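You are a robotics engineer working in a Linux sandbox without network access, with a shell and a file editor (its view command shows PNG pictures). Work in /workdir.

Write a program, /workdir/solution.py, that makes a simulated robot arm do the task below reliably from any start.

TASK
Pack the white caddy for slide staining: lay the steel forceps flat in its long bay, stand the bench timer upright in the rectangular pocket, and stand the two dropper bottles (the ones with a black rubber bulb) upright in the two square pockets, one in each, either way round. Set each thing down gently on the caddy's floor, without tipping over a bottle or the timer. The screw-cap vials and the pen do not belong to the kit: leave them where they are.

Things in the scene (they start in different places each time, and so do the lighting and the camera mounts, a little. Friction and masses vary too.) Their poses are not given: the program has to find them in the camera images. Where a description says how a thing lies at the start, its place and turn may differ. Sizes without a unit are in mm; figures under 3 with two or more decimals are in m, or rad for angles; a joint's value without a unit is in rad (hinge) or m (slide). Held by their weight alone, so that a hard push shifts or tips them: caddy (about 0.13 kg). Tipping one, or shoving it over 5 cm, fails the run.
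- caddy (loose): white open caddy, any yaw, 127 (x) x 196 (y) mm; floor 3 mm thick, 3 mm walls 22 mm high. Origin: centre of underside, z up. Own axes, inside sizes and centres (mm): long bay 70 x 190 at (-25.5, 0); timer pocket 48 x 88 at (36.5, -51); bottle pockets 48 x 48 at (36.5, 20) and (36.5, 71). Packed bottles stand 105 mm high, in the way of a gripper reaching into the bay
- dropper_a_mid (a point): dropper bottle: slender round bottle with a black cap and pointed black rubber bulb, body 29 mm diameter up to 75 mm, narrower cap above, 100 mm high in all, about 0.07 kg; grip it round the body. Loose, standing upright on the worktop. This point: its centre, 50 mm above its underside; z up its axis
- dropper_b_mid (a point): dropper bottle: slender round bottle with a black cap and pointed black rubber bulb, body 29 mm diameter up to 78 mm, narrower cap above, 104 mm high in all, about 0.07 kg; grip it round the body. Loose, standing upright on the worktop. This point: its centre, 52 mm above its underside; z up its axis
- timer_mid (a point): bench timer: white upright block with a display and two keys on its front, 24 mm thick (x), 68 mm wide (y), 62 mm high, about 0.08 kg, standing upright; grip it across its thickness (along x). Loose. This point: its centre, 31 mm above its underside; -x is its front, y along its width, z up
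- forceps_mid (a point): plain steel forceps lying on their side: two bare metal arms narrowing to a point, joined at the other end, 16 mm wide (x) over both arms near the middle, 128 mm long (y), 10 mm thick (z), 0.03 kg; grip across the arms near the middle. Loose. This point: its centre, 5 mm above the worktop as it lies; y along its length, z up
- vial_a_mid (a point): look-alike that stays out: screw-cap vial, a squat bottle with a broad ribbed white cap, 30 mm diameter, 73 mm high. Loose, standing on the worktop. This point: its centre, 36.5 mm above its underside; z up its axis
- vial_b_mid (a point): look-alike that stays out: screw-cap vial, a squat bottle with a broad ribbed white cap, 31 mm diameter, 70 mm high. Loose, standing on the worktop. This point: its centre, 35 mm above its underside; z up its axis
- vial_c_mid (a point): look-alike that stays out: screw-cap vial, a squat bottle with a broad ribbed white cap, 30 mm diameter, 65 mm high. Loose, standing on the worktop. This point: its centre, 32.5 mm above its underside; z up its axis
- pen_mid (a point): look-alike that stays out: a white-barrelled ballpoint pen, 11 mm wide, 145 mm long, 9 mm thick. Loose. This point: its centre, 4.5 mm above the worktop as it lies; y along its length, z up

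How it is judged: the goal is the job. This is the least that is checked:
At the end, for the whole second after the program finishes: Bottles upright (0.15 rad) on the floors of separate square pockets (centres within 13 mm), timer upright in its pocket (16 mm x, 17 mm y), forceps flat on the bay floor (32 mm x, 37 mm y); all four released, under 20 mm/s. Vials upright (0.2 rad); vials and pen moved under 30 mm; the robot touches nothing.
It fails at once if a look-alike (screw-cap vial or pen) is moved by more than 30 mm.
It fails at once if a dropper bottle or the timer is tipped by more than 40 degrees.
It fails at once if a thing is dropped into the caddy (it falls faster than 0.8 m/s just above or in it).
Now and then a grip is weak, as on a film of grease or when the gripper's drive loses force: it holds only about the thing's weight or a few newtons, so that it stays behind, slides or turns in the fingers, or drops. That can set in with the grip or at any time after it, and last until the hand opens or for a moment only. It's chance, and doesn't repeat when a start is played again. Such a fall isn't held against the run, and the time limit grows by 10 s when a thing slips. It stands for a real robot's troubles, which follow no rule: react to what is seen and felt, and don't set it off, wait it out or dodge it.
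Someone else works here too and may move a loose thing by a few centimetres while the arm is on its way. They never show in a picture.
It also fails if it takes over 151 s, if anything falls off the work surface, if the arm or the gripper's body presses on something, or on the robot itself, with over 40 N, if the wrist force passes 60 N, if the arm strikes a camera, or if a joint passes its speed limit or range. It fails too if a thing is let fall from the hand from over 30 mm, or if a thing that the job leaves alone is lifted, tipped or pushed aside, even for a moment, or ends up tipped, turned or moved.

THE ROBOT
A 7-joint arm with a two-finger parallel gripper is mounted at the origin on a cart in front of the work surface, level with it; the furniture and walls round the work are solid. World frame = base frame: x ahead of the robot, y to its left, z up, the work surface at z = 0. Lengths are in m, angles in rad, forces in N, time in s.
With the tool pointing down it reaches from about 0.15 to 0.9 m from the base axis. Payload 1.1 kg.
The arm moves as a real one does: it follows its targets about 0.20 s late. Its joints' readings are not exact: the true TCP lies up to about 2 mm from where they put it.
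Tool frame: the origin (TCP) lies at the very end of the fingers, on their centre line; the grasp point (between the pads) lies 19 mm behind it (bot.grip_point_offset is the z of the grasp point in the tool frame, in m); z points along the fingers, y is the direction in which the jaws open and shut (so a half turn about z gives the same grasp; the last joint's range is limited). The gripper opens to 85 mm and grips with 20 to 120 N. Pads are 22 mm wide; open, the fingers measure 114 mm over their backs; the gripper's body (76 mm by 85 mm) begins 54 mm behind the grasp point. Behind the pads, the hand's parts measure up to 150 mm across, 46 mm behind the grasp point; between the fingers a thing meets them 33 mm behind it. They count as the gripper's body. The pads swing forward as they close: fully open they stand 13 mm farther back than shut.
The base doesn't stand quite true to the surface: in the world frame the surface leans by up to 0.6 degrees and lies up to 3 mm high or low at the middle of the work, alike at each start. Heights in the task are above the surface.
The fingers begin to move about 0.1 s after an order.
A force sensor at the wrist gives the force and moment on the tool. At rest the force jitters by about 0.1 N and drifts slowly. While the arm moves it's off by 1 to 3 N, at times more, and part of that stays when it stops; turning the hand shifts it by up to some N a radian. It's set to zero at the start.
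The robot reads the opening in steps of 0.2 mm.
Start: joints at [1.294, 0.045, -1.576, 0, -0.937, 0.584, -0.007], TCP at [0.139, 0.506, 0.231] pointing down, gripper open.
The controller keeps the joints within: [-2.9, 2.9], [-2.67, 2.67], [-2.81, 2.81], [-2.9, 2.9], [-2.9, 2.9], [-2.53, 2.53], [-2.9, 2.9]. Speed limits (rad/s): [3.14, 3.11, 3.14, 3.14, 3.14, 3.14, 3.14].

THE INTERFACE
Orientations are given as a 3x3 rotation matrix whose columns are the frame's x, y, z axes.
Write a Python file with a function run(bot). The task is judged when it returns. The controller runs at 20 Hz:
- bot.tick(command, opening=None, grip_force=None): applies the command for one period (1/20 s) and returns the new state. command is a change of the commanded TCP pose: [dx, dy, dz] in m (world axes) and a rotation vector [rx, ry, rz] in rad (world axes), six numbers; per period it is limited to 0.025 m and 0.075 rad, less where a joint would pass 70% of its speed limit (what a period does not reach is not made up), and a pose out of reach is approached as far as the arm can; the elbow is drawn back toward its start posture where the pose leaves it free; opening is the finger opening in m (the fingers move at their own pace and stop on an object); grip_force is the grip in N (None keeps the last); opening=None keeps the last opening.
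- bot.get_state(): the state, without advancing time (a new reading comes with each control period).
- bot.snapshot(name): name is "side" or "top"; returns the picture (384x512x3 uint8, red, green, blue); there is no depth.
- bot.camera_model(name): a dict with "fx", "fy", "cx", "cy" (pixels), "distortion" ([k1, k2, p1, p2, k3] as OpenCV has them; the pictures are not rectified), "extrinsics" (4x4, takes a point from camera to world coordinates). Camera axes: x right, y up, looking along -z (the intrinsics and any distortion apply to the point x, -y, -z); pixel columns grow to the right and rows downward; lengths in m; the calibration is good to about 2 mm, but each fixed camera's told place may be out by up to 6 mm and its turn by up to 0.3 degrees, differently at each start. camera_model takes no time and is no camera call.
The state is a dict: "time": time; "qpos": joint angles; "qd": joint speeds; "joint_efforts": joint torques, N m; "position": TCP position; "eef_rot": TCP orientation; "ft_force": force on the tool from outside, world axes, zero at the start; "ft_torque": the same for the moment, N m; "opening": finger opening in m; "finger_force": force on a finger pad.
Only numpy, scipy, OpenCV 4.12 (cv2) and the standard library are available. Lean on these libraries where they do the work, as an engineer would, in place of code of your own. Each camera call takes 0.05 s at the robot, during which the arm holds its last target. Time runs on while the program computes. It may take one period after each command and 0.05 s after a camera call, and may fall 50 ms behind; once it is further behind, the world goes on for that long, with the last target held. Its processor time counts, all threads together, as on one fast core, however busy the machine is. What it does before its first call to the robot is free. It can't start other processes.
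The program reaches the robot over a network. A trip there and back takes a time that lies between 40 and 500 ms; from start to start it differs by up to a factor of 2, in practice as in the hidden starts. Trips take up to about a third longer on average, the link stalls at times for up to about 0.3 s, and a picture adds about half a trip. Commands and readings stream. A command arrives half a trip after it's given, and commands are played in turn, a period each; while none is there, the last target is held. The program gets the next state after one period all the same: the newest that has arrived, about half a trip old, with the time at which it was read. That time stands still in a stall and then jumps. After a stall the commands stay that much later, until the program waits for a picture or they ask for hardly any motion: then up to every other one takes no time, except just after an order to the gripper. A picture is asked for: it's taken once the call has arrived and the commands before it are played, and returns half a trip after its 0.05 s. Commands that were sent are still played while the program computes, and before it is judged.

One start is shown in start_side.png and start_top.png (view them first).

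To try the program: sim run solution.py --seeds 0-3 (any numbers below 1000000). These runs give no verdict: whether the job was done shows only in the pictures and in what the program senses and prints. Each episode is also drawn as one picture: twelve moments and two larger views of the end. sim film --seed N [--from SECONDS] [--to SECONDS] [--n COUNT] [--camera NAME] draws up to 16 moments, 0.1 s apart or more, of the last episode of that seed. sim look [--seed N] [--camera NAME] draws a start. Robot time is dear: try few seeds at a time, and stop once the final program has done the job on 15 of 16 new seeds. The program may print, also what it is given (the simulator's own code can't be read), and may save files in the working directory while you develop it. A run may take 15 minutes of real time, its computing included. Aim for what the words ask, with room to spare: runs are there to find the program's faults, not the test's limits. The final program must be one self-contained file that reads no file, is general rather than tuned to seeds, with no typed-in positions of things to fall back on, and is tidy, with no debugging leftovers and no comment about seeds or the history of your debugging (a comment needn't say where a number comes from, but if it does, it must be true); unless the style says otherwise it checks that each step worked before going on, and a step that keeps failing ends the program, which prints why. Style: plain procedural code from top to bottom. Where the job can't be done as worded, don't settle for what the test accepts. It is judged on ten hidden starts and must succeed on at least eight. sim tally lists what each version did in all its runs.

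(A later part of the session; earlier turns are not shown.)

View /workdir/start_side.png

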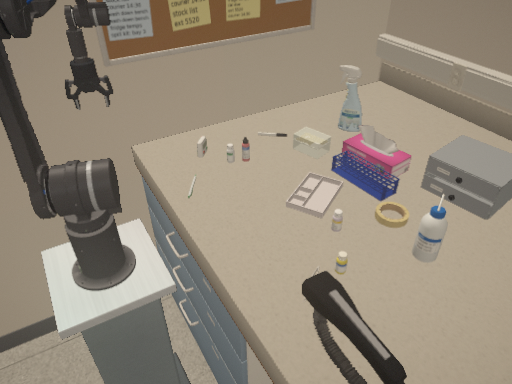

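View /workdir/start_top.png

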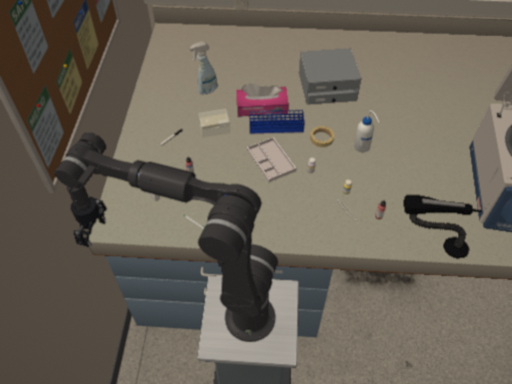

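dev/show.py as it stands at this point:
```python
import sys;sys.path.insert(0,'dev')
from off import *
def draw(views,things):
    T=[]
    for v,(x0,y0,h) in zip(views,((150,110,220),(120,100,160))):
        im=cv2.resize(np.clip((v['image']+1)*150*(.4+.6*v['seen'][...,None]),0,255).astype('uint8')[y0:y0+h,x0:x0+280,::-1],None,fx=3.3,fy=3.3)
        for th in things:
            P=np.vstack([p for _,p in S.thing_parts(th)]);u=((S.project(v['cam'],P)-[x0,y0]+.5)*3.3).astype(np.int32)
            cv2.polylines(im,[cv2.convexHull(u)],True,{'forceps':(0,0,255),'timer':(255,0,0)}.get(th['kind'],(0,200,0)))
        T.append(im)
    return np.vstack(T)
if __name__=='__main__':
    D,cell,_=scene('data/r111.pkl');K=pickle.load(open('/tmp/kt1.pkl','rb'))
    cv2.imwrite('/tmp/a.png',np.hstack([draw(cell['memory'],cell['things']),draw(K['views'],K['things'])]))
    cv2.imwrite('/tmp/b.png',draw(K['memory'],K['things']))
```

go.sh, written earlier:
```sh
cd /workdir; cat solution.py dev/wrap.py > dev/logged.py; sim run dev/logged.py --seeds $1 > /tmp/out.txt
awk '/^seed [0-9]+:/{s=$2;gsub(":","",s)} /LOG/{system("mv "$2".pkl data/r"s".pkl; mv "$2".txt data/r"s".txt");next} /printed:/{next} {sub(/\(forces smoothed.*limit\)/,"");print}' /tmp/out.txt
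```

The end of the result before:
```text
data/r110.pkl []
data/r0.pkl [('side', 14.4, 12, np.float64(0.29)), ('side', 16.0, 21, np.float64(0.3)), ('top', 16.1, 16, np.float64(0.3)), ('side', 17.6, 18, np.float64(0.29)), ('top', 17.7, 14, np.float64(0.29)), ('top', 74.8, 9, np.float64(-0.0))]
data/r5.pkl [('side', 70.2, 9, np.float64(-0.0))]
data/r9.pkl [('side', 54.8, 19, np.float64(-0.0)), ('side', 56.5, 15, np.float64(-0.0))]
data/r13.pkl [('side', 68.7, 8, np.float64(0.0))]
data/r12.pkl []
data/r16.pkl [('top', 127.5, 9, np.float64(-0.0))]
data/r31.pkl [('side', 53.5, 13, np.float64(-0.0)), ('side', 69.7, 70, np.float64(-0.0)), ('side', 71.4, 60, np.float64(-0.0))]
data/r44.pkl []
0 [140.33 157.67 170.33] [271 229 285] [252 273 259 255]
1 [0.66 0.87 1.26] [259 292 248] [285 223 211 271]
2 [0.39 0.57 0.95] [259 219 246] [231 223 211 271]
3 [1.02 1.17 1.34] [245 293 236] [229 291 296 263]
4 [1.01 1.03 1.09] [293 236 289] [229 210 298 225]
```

```bash
cd /workdir; bash dev/go.sh 271,229,285,223,211,231,259,292,245,263,210 dev/inj_survey.py | grep -E "^seed.*:|Stopped" | grep -vE "drawn|dev stop"; cat > dev/all.py <<'E'
import sys;sys.path.insert(0,'dev')
from show import *
def one(f):
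    D=pickle.load(open(f,'rb'));D['img']=D['img'][:10];pickle.dump(D,open('/tmp/x'+f[5:],'wb'));t=time.process_time()
    try: D,cell,ch=scene('/tmp/x'+f[5:])
    except RuntimeError as e: return f+' '+str(e),None
    c=cell['caddy'];fl=S.refined(c,c['pose']+[0,0,np.pi],S.masked(cell['memory'],S.others(cell,c)))
    return '%s %.1fs flip %.2f '%(f,time.process_time()-t,fl['share'])+' '.join('%s %.1f/%.2f'%(t['kind'][0],t['gain'],t['share']) for t in cell['things']),cv2.resize(draw(cell['memory'],cell['things']),None,fx=.53,fy=.53,interpolation=cv2.INTER_AREA)
from multiprocessing import Pool
R=Pool(4).map(one,sys.argv[1:]);print('\n'.join(r[0] for r in R));I=[r[1] for r in R[:12]]
cv2.imwrite('/tmp/a.png',np.vstack([np.hstack(I[i:i+4]) for i in (0,4,8)]))
E
export OMP_NUM_THREADS=1 OPENBLAS_NUM_THREADS=1; python3 dev/all.py data/r2??.pkl data/r111.pkl data/r4?.pkl data/r3?.pkl data/r110.pkl data/s{8,10,11,14,15,17,19,20,21,22}.pkl
```

View /tmp/a.png

```text
seed 271: ran (13.87 s, 3.19 s of it while the program computed)
seed 229: ran (13.97 s, 3.23 s of it while the program computed)
seed 285: ran (20.27 s, 3.38 s of it while the program computed)
seed 223: ran (13.7 s, 3.22 s of it while the program computed)
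seed 211: ran (14.16 s, 3.27 s of it while the program computed)
seed 231: ran (18.97 s, 3.24 s of it while the program computed)
seed 259: ran (14.15 s, 3.34 s of it while the program computed)
seed 292: ran (16.47 s, 3.2 s of it while the program computed)
seed 245: ran (19.32 s, 3.07 s of it while the program computed)
seed 263: ran (13.57 s, 3.54 s of it while the program computed)
seed 210: ran (13.57 s, 3.12 s of it while the program computed)
data/r210.pkl 3.8s flip 0.42 c 202.3/0.92 b 34.2/0.90 b 24.1/0.88 t 21.0/0.87 v 11.9/0.93 v 12.8/0.79 v 8.9/0.86 p 4.1/0.70 f 3.1/0.75
data/r211.pkl 3.9s flip 0.75 c 256.5/0.95 b 23.7/0.75 b 11.3/0.70 t 21.9/0.89 v 7.8/0.64 v 6.9/0.66 v 6.5/0.59 p 7.0/0.69 f 2.9/0.71
data/r223.pkl 3.7s flip 0.69 c 221.7/0.94 b 14.4/0.76 b 12.4/0.65 t 33.6/0.91 v 9.4/0.56 v 7.7/0.66 v 8.5/0.60 p 5.0/0.72 f 2.8/0.62
data/r229.pkl 3.9s flip 0.69 c 209.5/0.94 b 22.8/0.85 b 11.7/0.67 t 17.9/0.75 v 10.8/0.69 v 9.1/0.65 v 5.8/0.58 p 5.9/0.72 f 2.6/0.55
data/r231.pkl 3.8s flip 0.57 c 137.4/0.91 b 27.6/0.84 b 18.7/0.70 t 27.2/0.91 v 7.3/0.73 v 6.6/0.66 v 6.7/0.62 p 7.2/0.71 f 1.2/0.47
data/r245.pkl 3.6s flip 0.43 c 185.1/0.93 b 16.8/0.87 b 19.2/0.87 t 20.2/0.87 v 11.4/0.79 v 10.0/0.83 v 7.9/0.83 p 4.7/0.71 f 2.7/0.63
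data/r259.pkl 3.8s flip 0.40 c 207.3/0.89 b 37.6/0.89 b 27.8/0.88 t 33.2/0.90 v 19.0/0.89 v 14.3/0.81 v 11.2/0.93 p 3.9/0.65 f 6.2/0.65
data/r263.pkl 4.0s flip 0.46 c 220.6/0.93 b 30.5/0.91 b 12.8/0.92 t 18.2/0.83 v 10.3/0.91 v 10.7/0.85 v 10.1/0.80 p 5.9/0.69 f 4.0/0.75
data/r271.pkl 3.6s flip 0.77 c 202.8/0.94 b 20.9/0.86 b 19.7/0.66 t 15.2/0.90 v 8.4/0.61 v 8.2/0.64 v 7.6/0.64 p 3.9/0.70 f 4.0/0.67
data/r285.pkl 3.7s flip 0.62 c 267.2/0.94 b 16.4/0.73 b 19.7/0.66 t 10.2/0.72 v 10.7/0.58 v 5.9/0.72 v 5.1/0.71 p 5.6/0.71 f 4.3/0.64
data/r292.pkl 3.8s flip 0.43 c 184.3/0.85 b 12.8/0.94 b 10.2/0.91 t 36.3/0.91 v 16.5/0.90 v 13.5/0.86 v 7.5/0.89 p 4.0/0.64 f 8.1/0.74
data/r111.pkl 3.6s flip 0.86 c 247.9/0.94 b 17.2/0.85 b 14.3/0.62 t 17.1/0.81 v 10.1/0.71 v 9.8/0.68 v 7.9/0.63 p 8.3/0.70 f 0.7/0.33
data/r40.pkl 3.7s flip 0.33 c 170.5/0.85 b 25.2/0.93 b 12.5/0.92 t 24.9/0.92 v 11.7/0.89 v 11.8/0.79 v 9.5/0.85 p 4.5/0.69 f 3.5/0.65
data/r41.pkl 3.8s flip 0.53 c 204.9/0.93 b 32.0/0.93 b 16.5/0.86 t 24.2/0.94 v 16.4/0.92 v 10.5/0.92 v 7.3/0.80 p 3.7/0.64 f 1.6/0.67
data/r42.pkl 3.6s flip 0.41 c 179.1/0.92 b 35.0/0.85 b 18.5/0.86 t 21.0/0.89 v 9.4/0.90 v 9.7/0.78 v 9.0/0.81 p 7.6/0.71 f 3.8/0.73
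data/r43.pkl 3.9s flip 0.51 c 204.8/0.92 b 24.6/0.88 b 20.6/0.84 t 24.1/0.85 v 13.6/0.83 v 11.0/0.79 v 10.2/0.78 p 6.8/0.66 f 2.2/0.60
data/r44.pkl 3.7s flip 0.47 c 189.2/0.93 b 25.7/0.79 b 20.0/0.92 t 19.9/0.89 v 12.0/0.83 v 7.0/0.88 v 6.9/0.82 p 4.0/0.69 f 4.8/0.73
data/r45.pkl 4.1s flip 0.47 c 166.3/0.92 b 23.6/0.87 b 18.9/0.84 t 25.7/0.81 v 10.5/0.80 v 7.3/0.77 v 7.0/0.77 p 4.8/0.61 f 1.4/0.41
data/r46.pkl 3.8s flip 0.46 c 223.8/0.93 b 29.8/0.87 b 22.4/0.89 t 24.3/0.87 v 11.6/0.85 v 10.4/0.81 v 6.4/0.81 p 5.8/0.75 f 3.5/0.61
data/r47.pkl 3.7s flip 0.34 c 186.4/0.90 b 37.2/0.85 b 28.1/0.91 t 35.9/0.88 v 11.9/0.90 v 10.9/0.86 v 7.3/0.90 p 4.4/0.67 f 5.4/0.68
data/r48.pkl 3.8s flip 0.48 c 224.9/0.92 b 24.3/0.89 b 20.6/0.90 t 20.1/0.89 v 14.7/0.84 v 12.8/0.80 v 7.7/0.94 p 4.8/0.68 f 7.6/0.75
data/r49.pkl 3.7s flip 0.42 c 188.2/0.91 b 33.2/0.89 b 29.7/0.90 t 21.4/0.90 v 13.7/0.81 v 11.1/0.87 v 9.9/0.82 p 6.8/0.69 f 4.6/0.78
data/r30.pkl 3.6s flip 0.62 c 233.8/0.94 b 21.9/0.69 b 18.0/0.81 t 11.7/0.91 v 8.7/0.60 v 7.2/0.62 v 6.6/0.55 p 6.3/0.63 f 2.3/0.59
data/r31.pkl 3.8s flip 0.37 c 210.9/0.90 b 47.2/0.90 b 23.9/0.69 t 30.6/0.92 v 17.4/0.83 v 12.5/0.87 v 13.2/0.79 p 3.6/0.63 f 2.2/0.78
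data/r32.pkl 3.9s flip 0.51 c 237.4/0.92 b 29.6/0.90 b 18.1/0.89 t 30.0/0.86 v 13.7/0.78 v 9.2/0.80 v 8.4/0.82 p 7.9/0.68 f 2.3/0.61
data/r33.pkl 3.7s flip 0.65 c 216.4/0.93 b 26.3/0.84 b 21.1/0.86 t 17.0/0.89 v 7.5/0.79 v 8.0/0.71 v 8.7/0.65 p 4.1/0.64 f 4.3/0.70
data/r110.pkl 3.7s flip 0.41 c 160.5/0.90 b 35.3/0.83 b 21.3/0.85 t 14.6/0.88 v 9.7/0.76 v 9.6/0.71 v 6.8/0.73 p 2.4/0.57 f 1.3/0.35
data/s8.pkl 3.7s flip 0.49 c 225.2/0.92 b 32.8/0.87 b 26.8/0.92 t 36.5/0.89 v 15.2/0.89 v 9.5/0.91 v 8.9/0.77 p 1.6/0.67 f 6.2/0.73
data/s10.pkl 3.7s flip 0.60 c 176.4/0.93 b 23.9/0.84 b 20.3/0.89 t 11.1/0.88 v 9.1/0.80 v 7.2/0.84 v 2.9/0.64 p 1.8/0.73 f 2.3/0.57
data/s11.pkl 3.8s flip 0.35 c 149.7/0.91 b 8.1/0.86 b 8.5/0.80 t 20.5/0.86 v 10.5/0.83 v 9.2/0.81 v 8.2/0.84 p 4.9/0.61 f 1.7/0.69
data/s14.pkl 3.6s flip 0.51 c 179.7/0.78 b 25.8/0.85 b 9.6/0.86 t 12.9/0.85 v 3.9/0.69 v 3.3/0.53 v 2.6/0.55 p 2.1/0.64 f 2.3/0.58
data/s15.pkl 3.7s flip 0.40 c 208.3/0.92 b 12.7/0.86 b 12.9/0.82 t 13.7/0.93 v 11.6/0.80 v 11.8/0.78 v 9.6/0.79 p 7.5/0.68 f 2.3/0.75
data/s17.pkl 3.7s flip 0.50 c 190.2/0.93 b 19.3/0.88 b 17.8/0.86 t 29.2/0.87 v 10.2/0.77 v 8.1/0.82 v 6.1/0.90 p 3.8/0.77 f 1.8/0.44
data/s19.pkl 3.5s flip 0.39 c 126.4/0.90 b 30.0/0.86 b 10.7/0.85 t 22.4/0.84 v 11.4/0.70 v 8.3/0.80 v 5.0/0.74 p 7.3/0.71 f 0.5/0.39
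data/s20.pkl 4.0s flip 0.79 c 251.1/0.92 b 16.3/0.65 b 5.5/0.56 t 14.8/0.79 v 12.1/0.61 v 7.5/0.50 v 2.9/0.42 p 8.2/0.68 f 2.8/0.66
data/s21.pkl 3.8s flip 0.27 c 160.8/0.80 b 32.1/0.85 b 25.7/0.89 t 22.9/0.86 v 9.5/0.81 v 9.0/0.74 v 8.5/0.72 p 6.8/0.66 f 2.9/0.73
data/s22.pkl 3.7s flip 0.47 c 206.5/0.93 b 31.6/0.92 b 25.7/0.88 t 24.6/0.90 v 10.6/0.90 v 11.0/0.85 v 10.3/0.87 p 7.1/0.73 f 2.6/0.67
```

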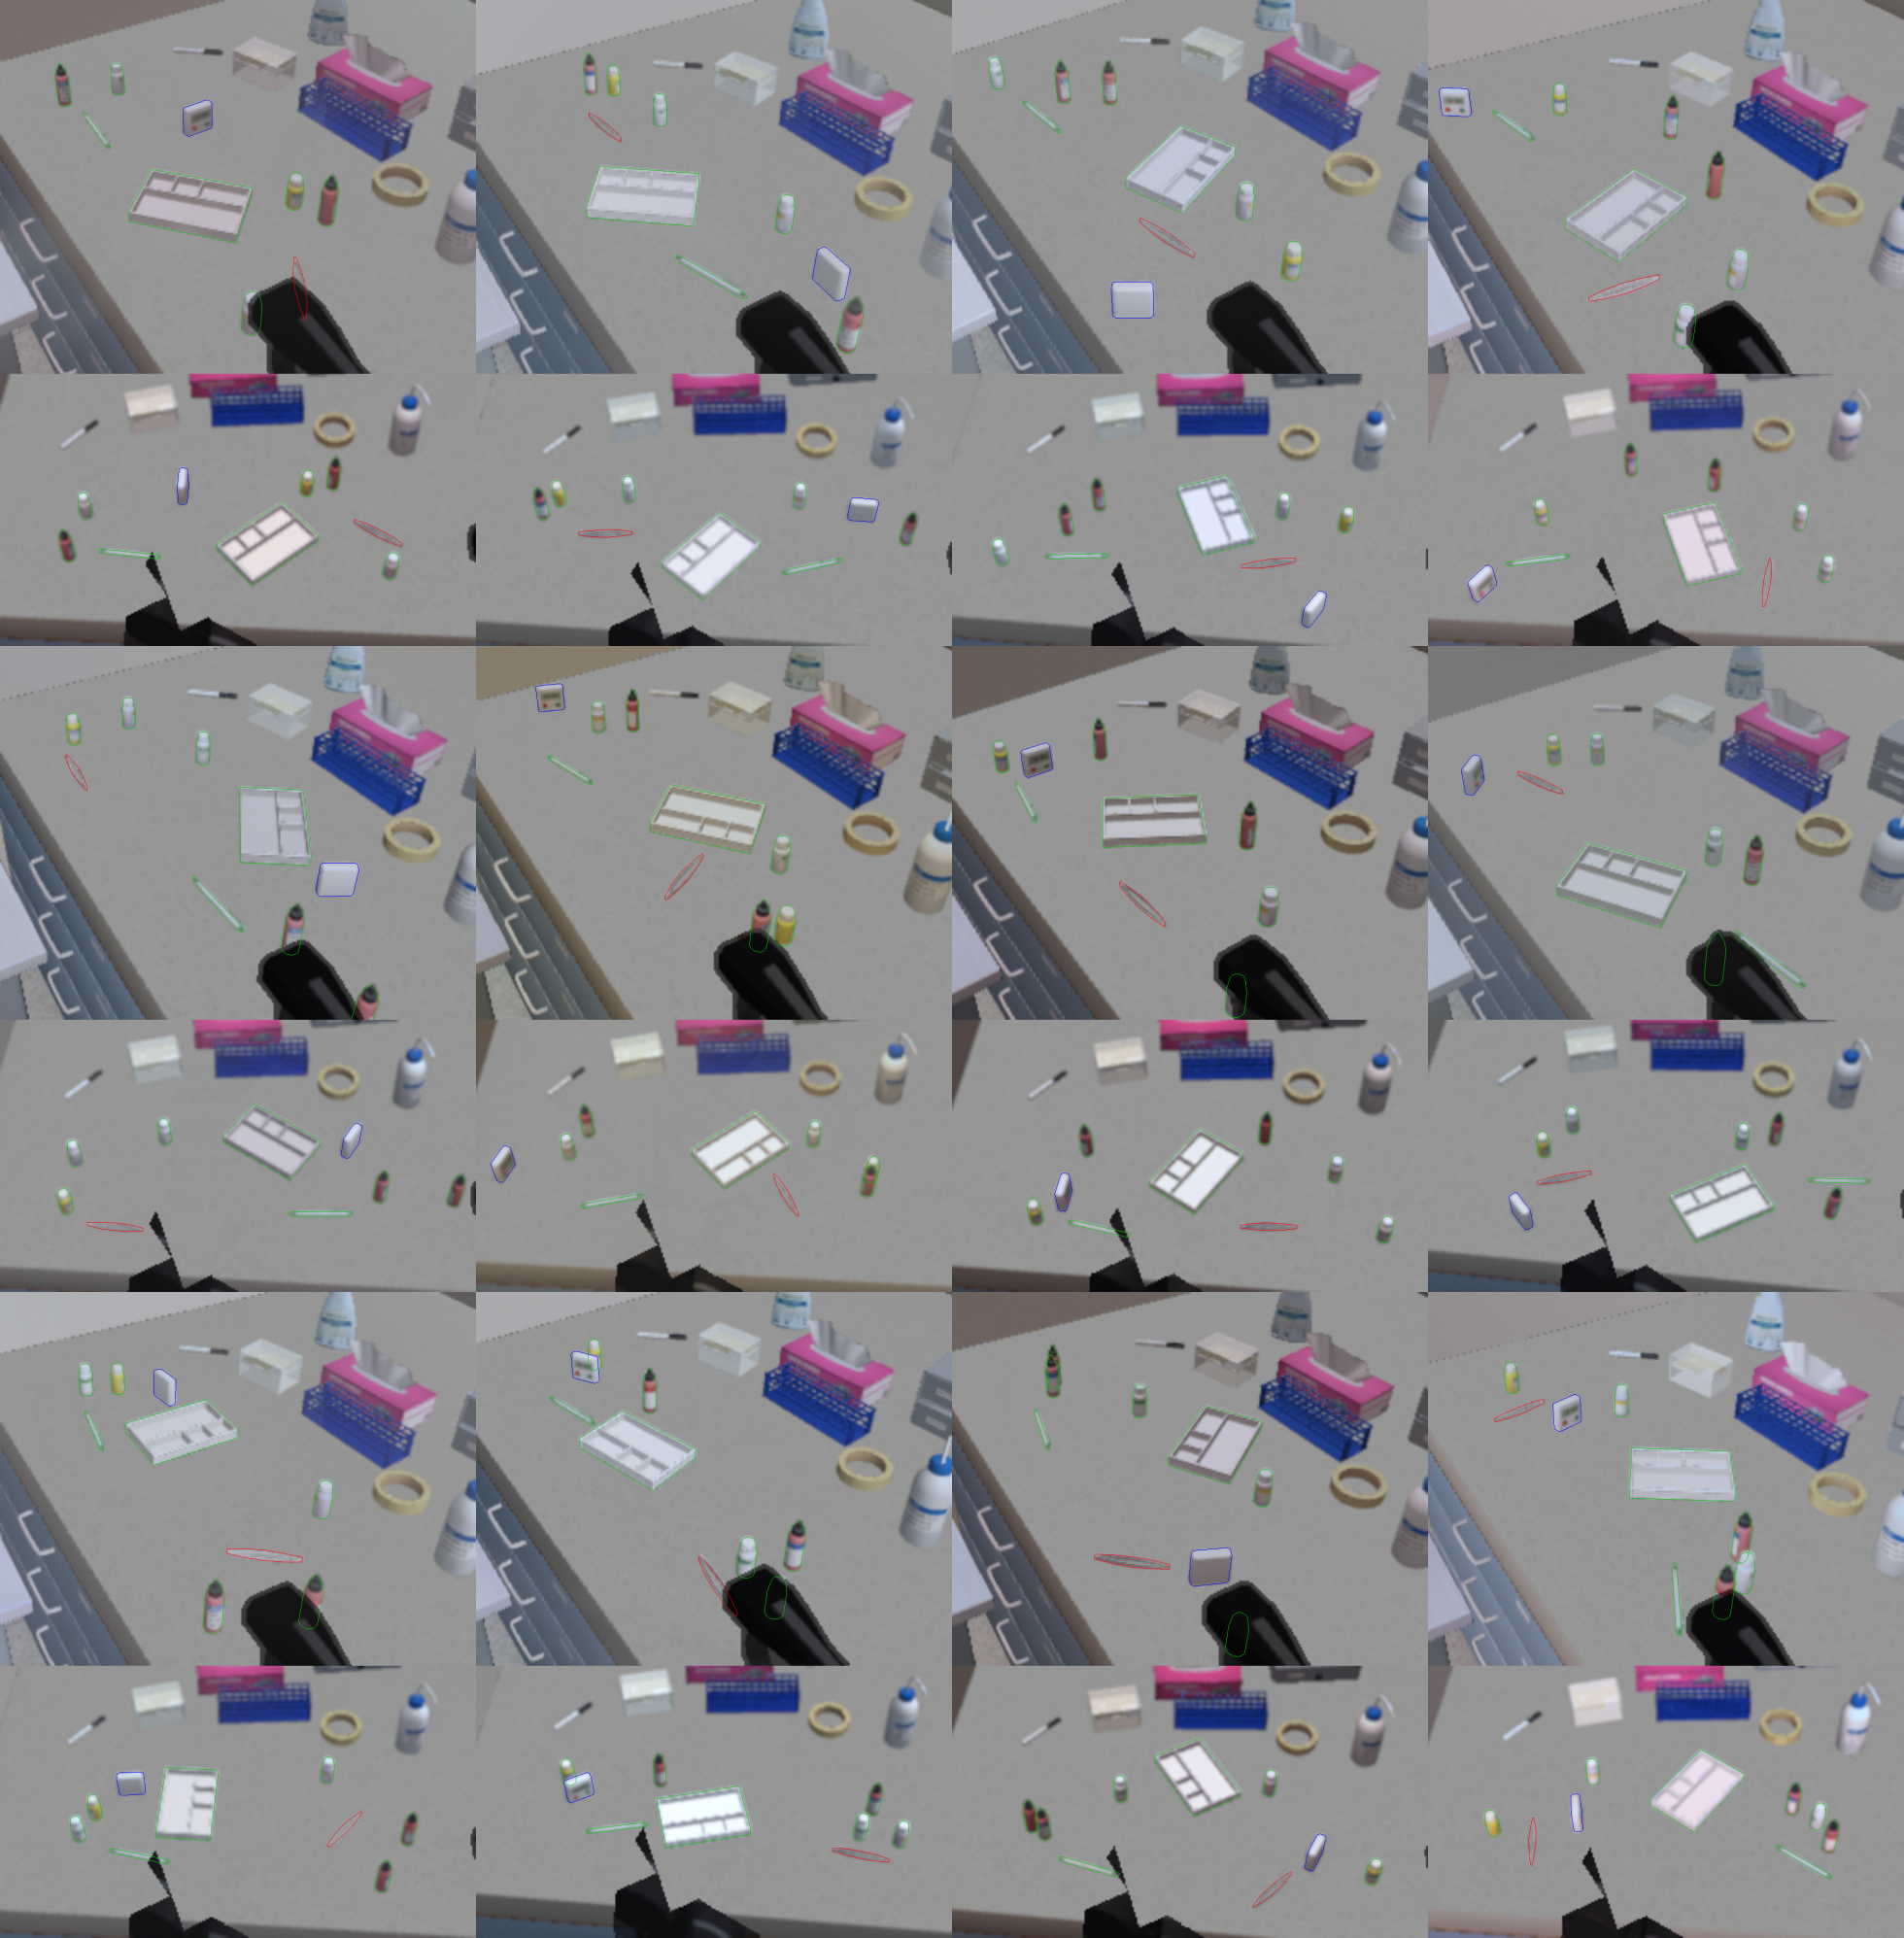

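```bash
cd /workdir; f(){ sim run solution.py --seeds $1 | grep -vE "drawn|printed" | sed 's/(forces smoothed.*limit)//'; }; f 110-111; f 400-407
```

```text
seed 110: ran (83.49 s, 4.33 s of it while the program computed)
  peaks : {'wrist_N': 7.54, 'joint_speed': 0.36}
    The caddy is packed.
seed 111: ran (105.54 s, 5.17 s of it while the program computed)
  peaks : {'wrist_N': 8.49, 'joint_speed': 0.36}
    The grip on the forceps is weak.
    The timer is slipping as it is lifted.
    The caddy is packed.
2 run
seed 400: ran (84.98 s, 4.59 s of it while the program computed)
  peaks : {'wrist_N': 15.99, 'joint_speed': 0.45}
    The caddy is packed.
seed 401: ran (99.57 s, 5.16 s of it while the program computed)
  peaks : {'wrist_N': 10.03, 'joint_speed': 0.39}; upsets: ['dropper_a was moved 19 mm at 21.4 s']
    The bottle has been moved by 20 mm.
    The timer is slipping as it is lifted.
    The caddy is packed.
seed 402: ran (91.07 s, 4.38 s of it while the program computed)
  peaks : {'wrist_N': 6.24, 'joint_speed': 0.45}; upsets: ['dropper_a was moved 20 mm at 7.7 s']
    The caddy is packed.
seed 403: ran (93.54 s, 5.26 s of it while the program computed)
  peaks : {'wrist_N': 7.57, 'joint_speed': 0.39}; upsets: ['dropper_a was moved 28 mm at 7.8 s']
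    The timer has turned in the fingers by -17 degrees.
    The timer has turned in the fingers by 16 degrees.
    The caddy is packed.
seed 404: ran (94.74 s, 5.27 s of it while the program computed)
  peaks : {'wrist_N': 7.67, 'joint_speed': 0.36}; upsets: ['dropper_a was moved 27 mm at 14.1 s']
    The bottle has been moved by 28 mm.
    The grip on the forceps is weak.
    The caddy is packed.
seed 405: ran (86.96 s, 4.58 s of it while the program computed)
  peaks : {'wrist_N': 7.43, 'joint_speed': 0.36}
    The caddy is packed.
seed 406: ran (90.84 s, 5.03 s of it while the program computed)
  peaks : {'wrist_N': 8.38, 'joint_speed': 0.36}
    The grip on the bottle is weak.
    The caddy is packed.
seed 407: ran (88.14 s, 4.45 s of it while the program computed)
  peaks : {'wrist_N': 7.28, 'joint_speed': 0.41}
    The caddy is packed.
8 run
```

```bash
cd /workdir; sim run solution.py --seeds 408-415 | grep -vE "drawn|printed"
```

```text
seed 408: ran (91.06 s, 4.26 s of it while the program computed)
  peaks (forces smoothed over 0.04 s; joint_speed as a share of its limit): {'wrist_N': 10.02, 'joint_speed': 0.46}; upsets: ['dropper_a was moved 26 mm at 7.7 s']
    The caddy is packed.
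seed 409: ran (92.37 s, 4.48 s of it while the program computed)
  peaks (forces smoothed over 0.04 s; joint_speed as a share of its limit): {'wrist_N': 7.69, 'joint_speed': 0.45}
    The grip on the bottle is weak.
    The caddy is packed.
seed 410: ran (95.75 s, 4.61 s of it while the program computed)
  peaks (forces smoothed over 0.04 s; joint_speed as a share of its limit): {'wrist_N': 6.86, 'joint_speed': 0.45}
    The grip on the forceps is weak.
    The caddy is packed.
seed 411: ran (101.67 s, 5.03 s of it while the program computed)
  peaks (forces smoothed over 0.04 s; joint_speed as a share of its limit): {'wrist_N': 8.96, 'joint_speed': 0.4}; upsets: ['dropper_a was moved 29 mm at 13.1 s']
    The bottle has been moved by 29 mm.
    The grip on the bottle is weak.
    The grip on the bottle is weak.
    The caddy is packed.
seed 412: ran (101.82 s, 5.08 s of it while the program computed)
  peaks (forces smoothed over 0.04 s; joint_speed as a share of its limit): {'wrist_N': 9.32, 'joint_speed': 0.36}
    The timer is slipping as it is lifted.
    The grip on the bottle is weak.
    The caddy is packed.
seed 413: ran (93.37 s, 4.38 s of it while the program computed)
  peaks (forces smoothed over 0.04 s; joint_speed as a share of its limit): {'wrist_N': 7.09, 'joint_speed': 0.36}; upsets: ['dropper_a was moved 29 mm at 8.3 s']
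    The caddy is packed.
seed 414: ran (97.0 s, 5.06 s of it while the program computed)
  peaks (forces smoothed over 0.04 s; joint_speed as a share of its limit): {'wrist_N': 9.2, 'joint_speed': 0.36}
    The timer is slipping as it is lifted.
    The caddy is packed.
seed 415: ran (88.23 s, 4.5 s of it while the program computed)
  peaks (forces smoothed over 0.04 s; joint_speed as a share of its limit): {'wrist_N': 6.39, 'joint_speed': 0.46}
    The caddy is packed.
8 run
```

```bash
cd /workdir; cat > dev/mont.py <<'E'
import cv2,glob,os,numpy as np
ks=list(range(400,416))
f=lambda k: max(glob.glob(f'pics/film_*_{k}.png'),key=os.path.getmtime)
print(cv2.imread(f(400)).shape)
t=[]
for k in ks:
    im=cv2.imread(f(k))[790:1050,730:1070].copy()
    im=cv2.resize(im,None,fx=1.4,fy=1.4,interpolation=cv2.INTER_CUBIC)
    cv2.putText(im,str(k),(5,20),0,0.7,(0,0,255),2); t.append(im)
cv2.imwrite('dev/m.png',np.vstack([np.hstack(t[i:i+4]) for i in range(0,16,4)]))
print(f(403))
E
python dev/mont.py; sim tally | tail -30
```

View /workdir/dev/m.png

```text
(1125, 1200, 3)
pics/film_94_403.png
versions 1-6: 39 runs
version 7, dev/logged.py: 1 runs, on seeds 31; peak wrist force 7 N, highest fall 0 mm, largest shift of a thing to be left alone 0 mm
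version 8, dev/logged.py: 1 runs, on seeds 4; peak wrist force 12 N, highest fall 2 mm, largest shift of a thing to be left alone 0 mm
version 9, dev/logged.py: 1 runs, on seeds 12; peak wrist force 25 N, highest fall 0 mm, largest shift of a thing to be left alone 0 mm
version 10, dev/logged.py: 1 runs, on seeds 18; peak wrist force 8 N, highest fall 0 mm, largest shift of a thing to be left alone 0 mm
version 11, dev/logged.py: 1 runs, on seeds 18; peak wrist force 8 N, highest fall 0 mm, largest shift of a thing to be left alone 0 mm
version 12, dev/logged.py: 1 runs, on seeds 16; peak wrist force 17 N, highest fall 0 mm, largest shift of a thing to be left alone 0 mm
version 13, dev/logged.py: 10 runs, on seeds 40-49; peak wrist force 10 N, highest fall 0 mm, largest shift of a thing to be left alone 0 mm
version 14, solution.py: 16 runs, on seeds 100-115; peak wrist force 60 N, highest fall 0 mm, largest shift of a thing to be left alone 0 mm
version 15, dev/logged.py: 1 runs, on seeds 110; peak wrist force 1 N, highest fall 0 mm, largest shift of a thing to be left alone 0 mm
version 16, dev/logged.py: 1 runs, on seeds 111; peak wrist force 1 N, highest fall 0 mm, largest shift of a thing to be left alone 0 mm
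version 17, dev/logged.py: 11 runs, on seeds 210-211,223,229,231,245,259,263,271,285,292; peak wrist force 2 N, highest fall 0 mm, largest shift of a thing to be left alone 0 mm
version 18, solution.py as it stands: 18 runs, on seeds 110-111,400-415; peak wrist force 16 N, highest fall 0 mm, largest shift of a thing to be left alone 0 mm
```

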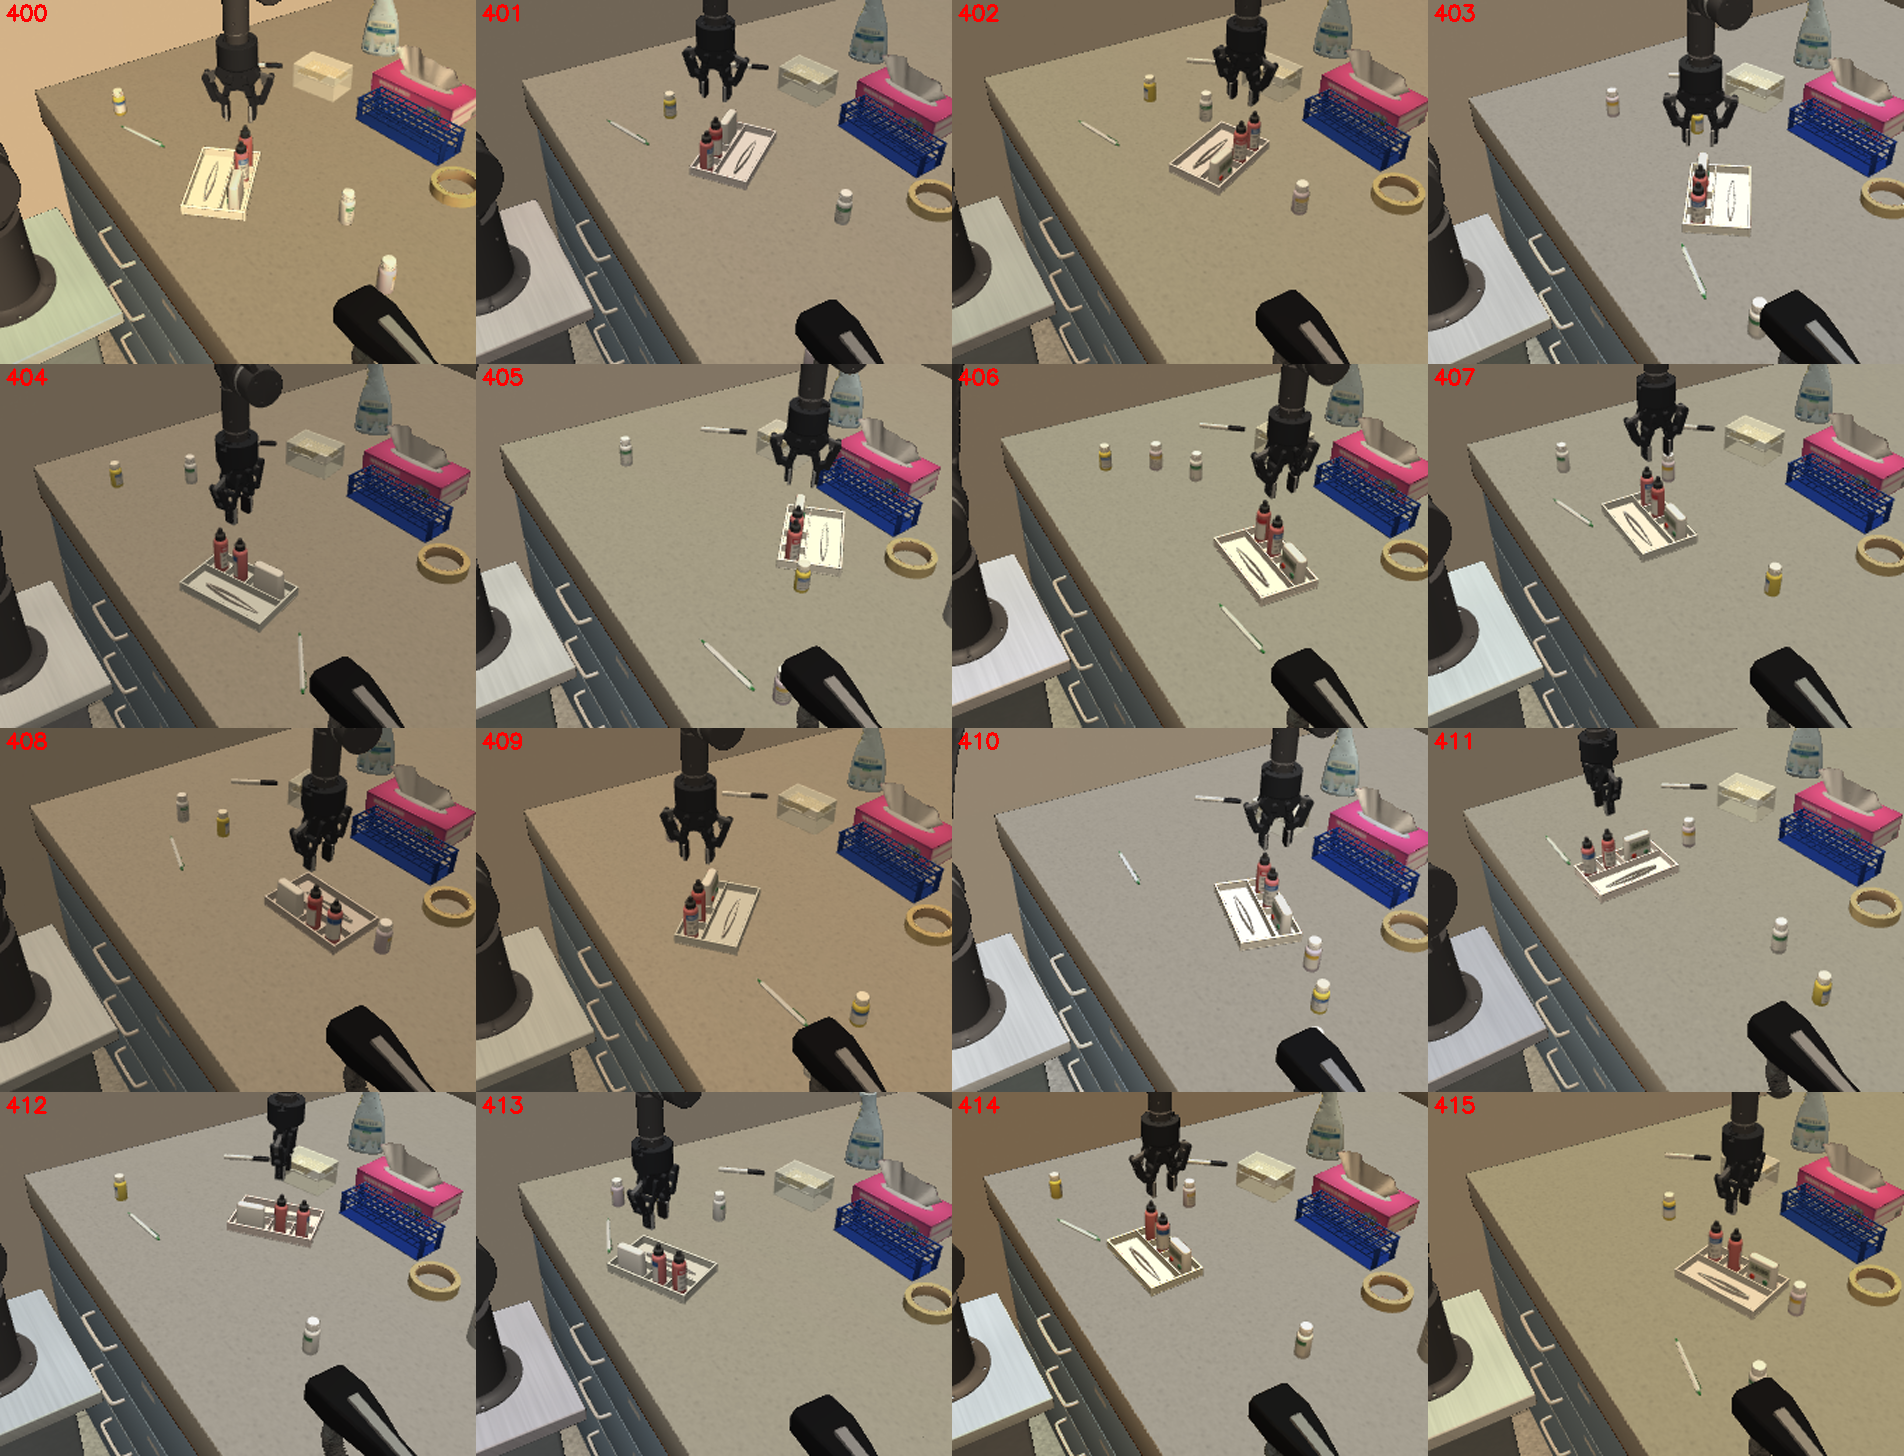

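```bash
cd /workdir; cat > dev/mont2.py <<'E'
import cv2,glob,os,numpy as np
f=lambda k: max(glob.glob(f'pics/film_*_{k}.png'),key=os.path.getmtime)
cv2.imwrite('dev/m.png',np.vstack([cv2.imread(f(k))[675:] for k in (408,412,413)]))
E
python dev/mont2.py; grep -niE "seed|debug|open\(|import " solution.py
```

View /workdir/dev/m.png

```text
12:import itertools
14:import cv2
15:import numpy as np
16:from scipy.optimize import least_squares
17:from scipy.spatial.transform import Rotation
```

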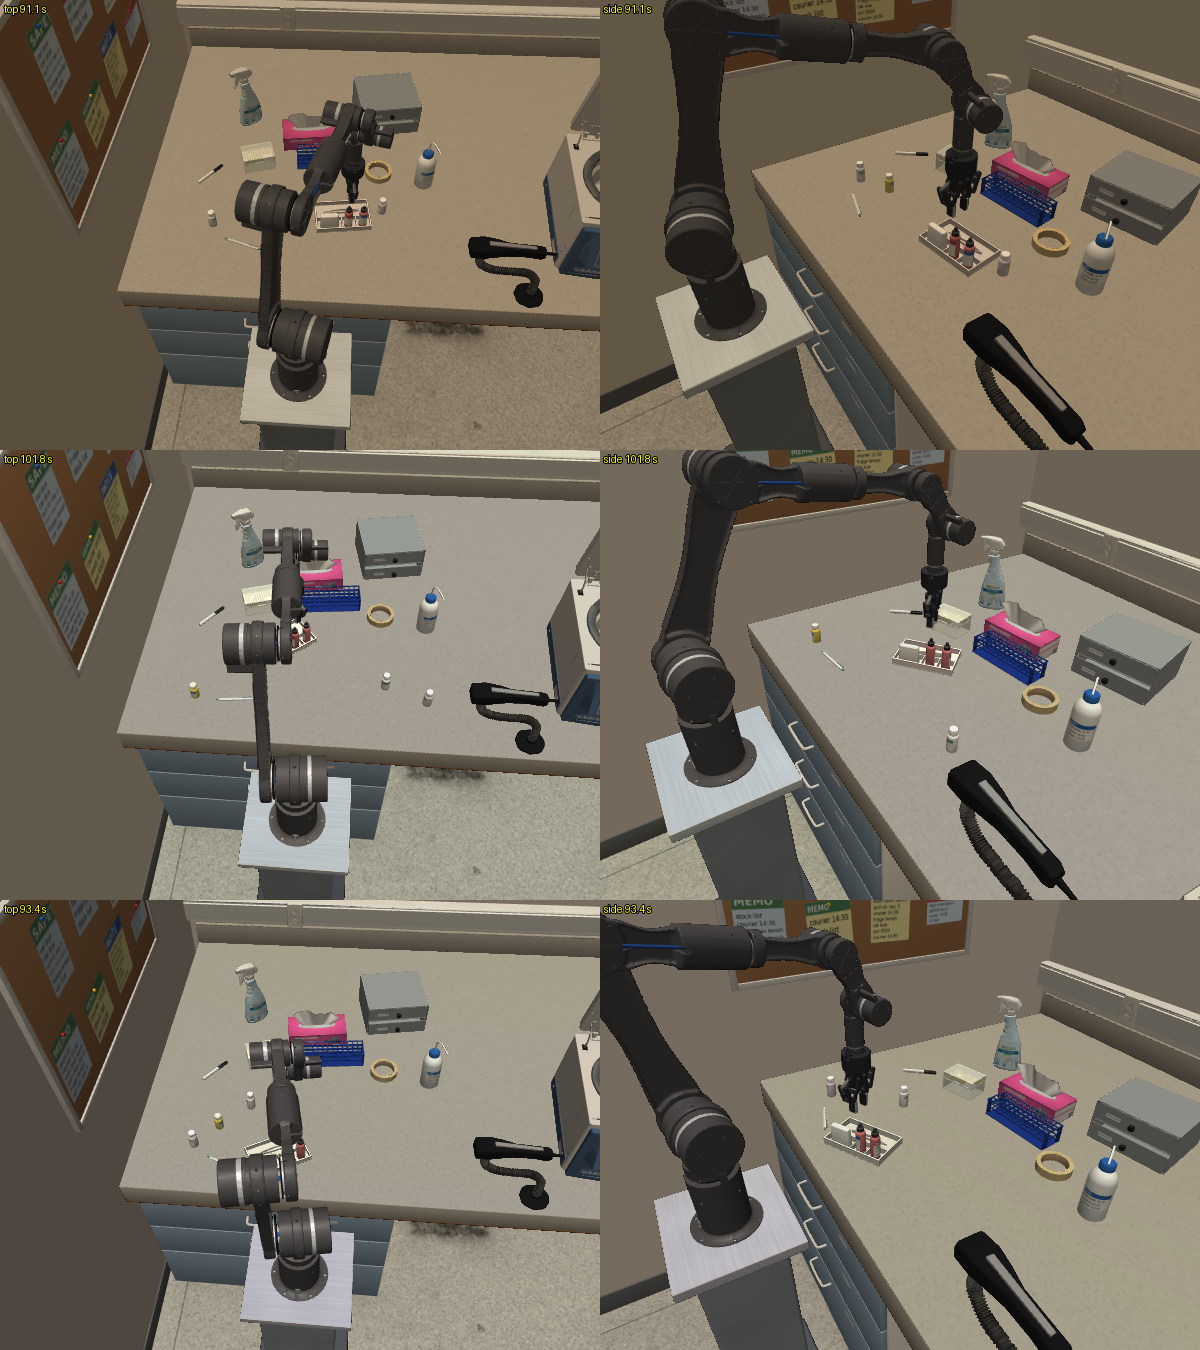

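```bash
cd /workdir; sim film --seed 412 --from 28 --to 58 --n 4 --camera side; cp "$(ls -t pics/*.png | head -1)" dev/m.png
```

View /workdir/dev/m.png

```text
picture: /workdir/pics/part_2_412.png
```

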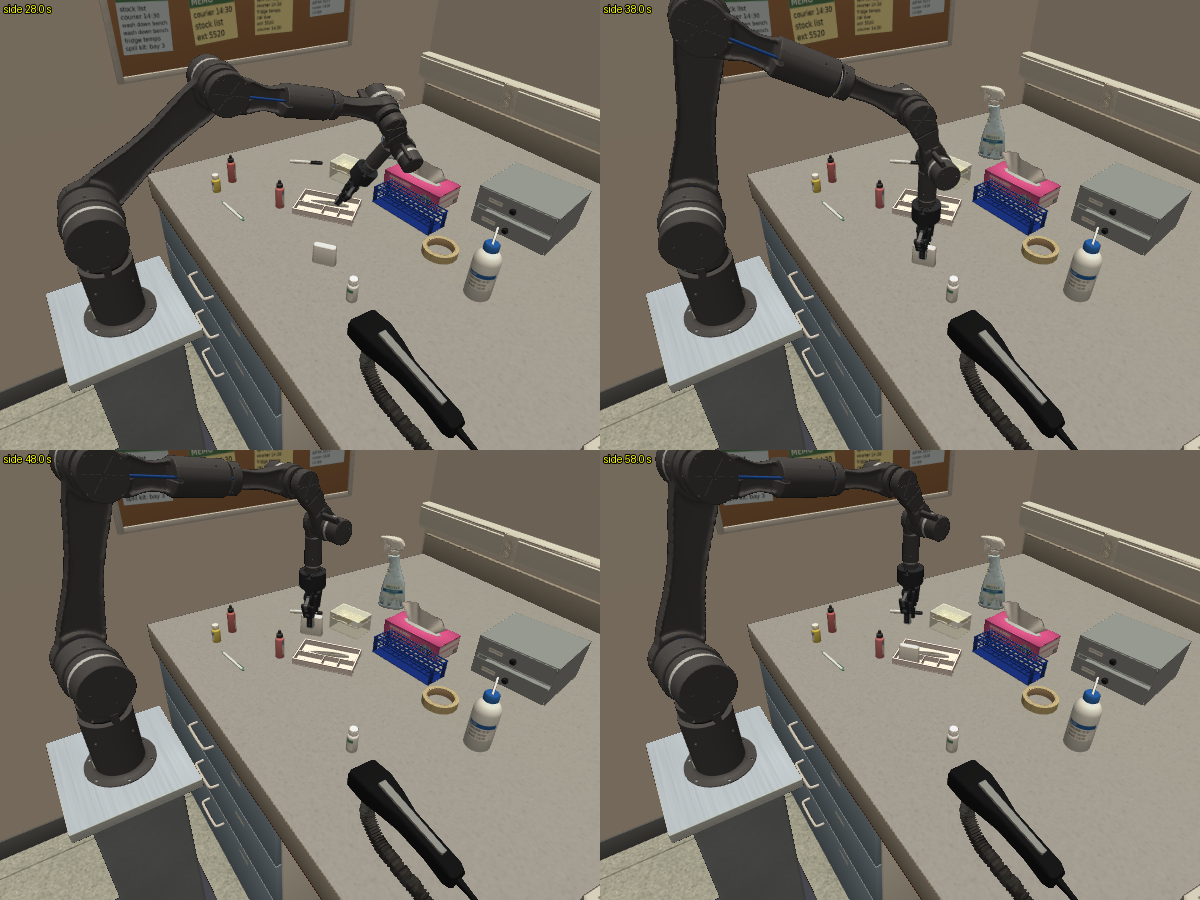

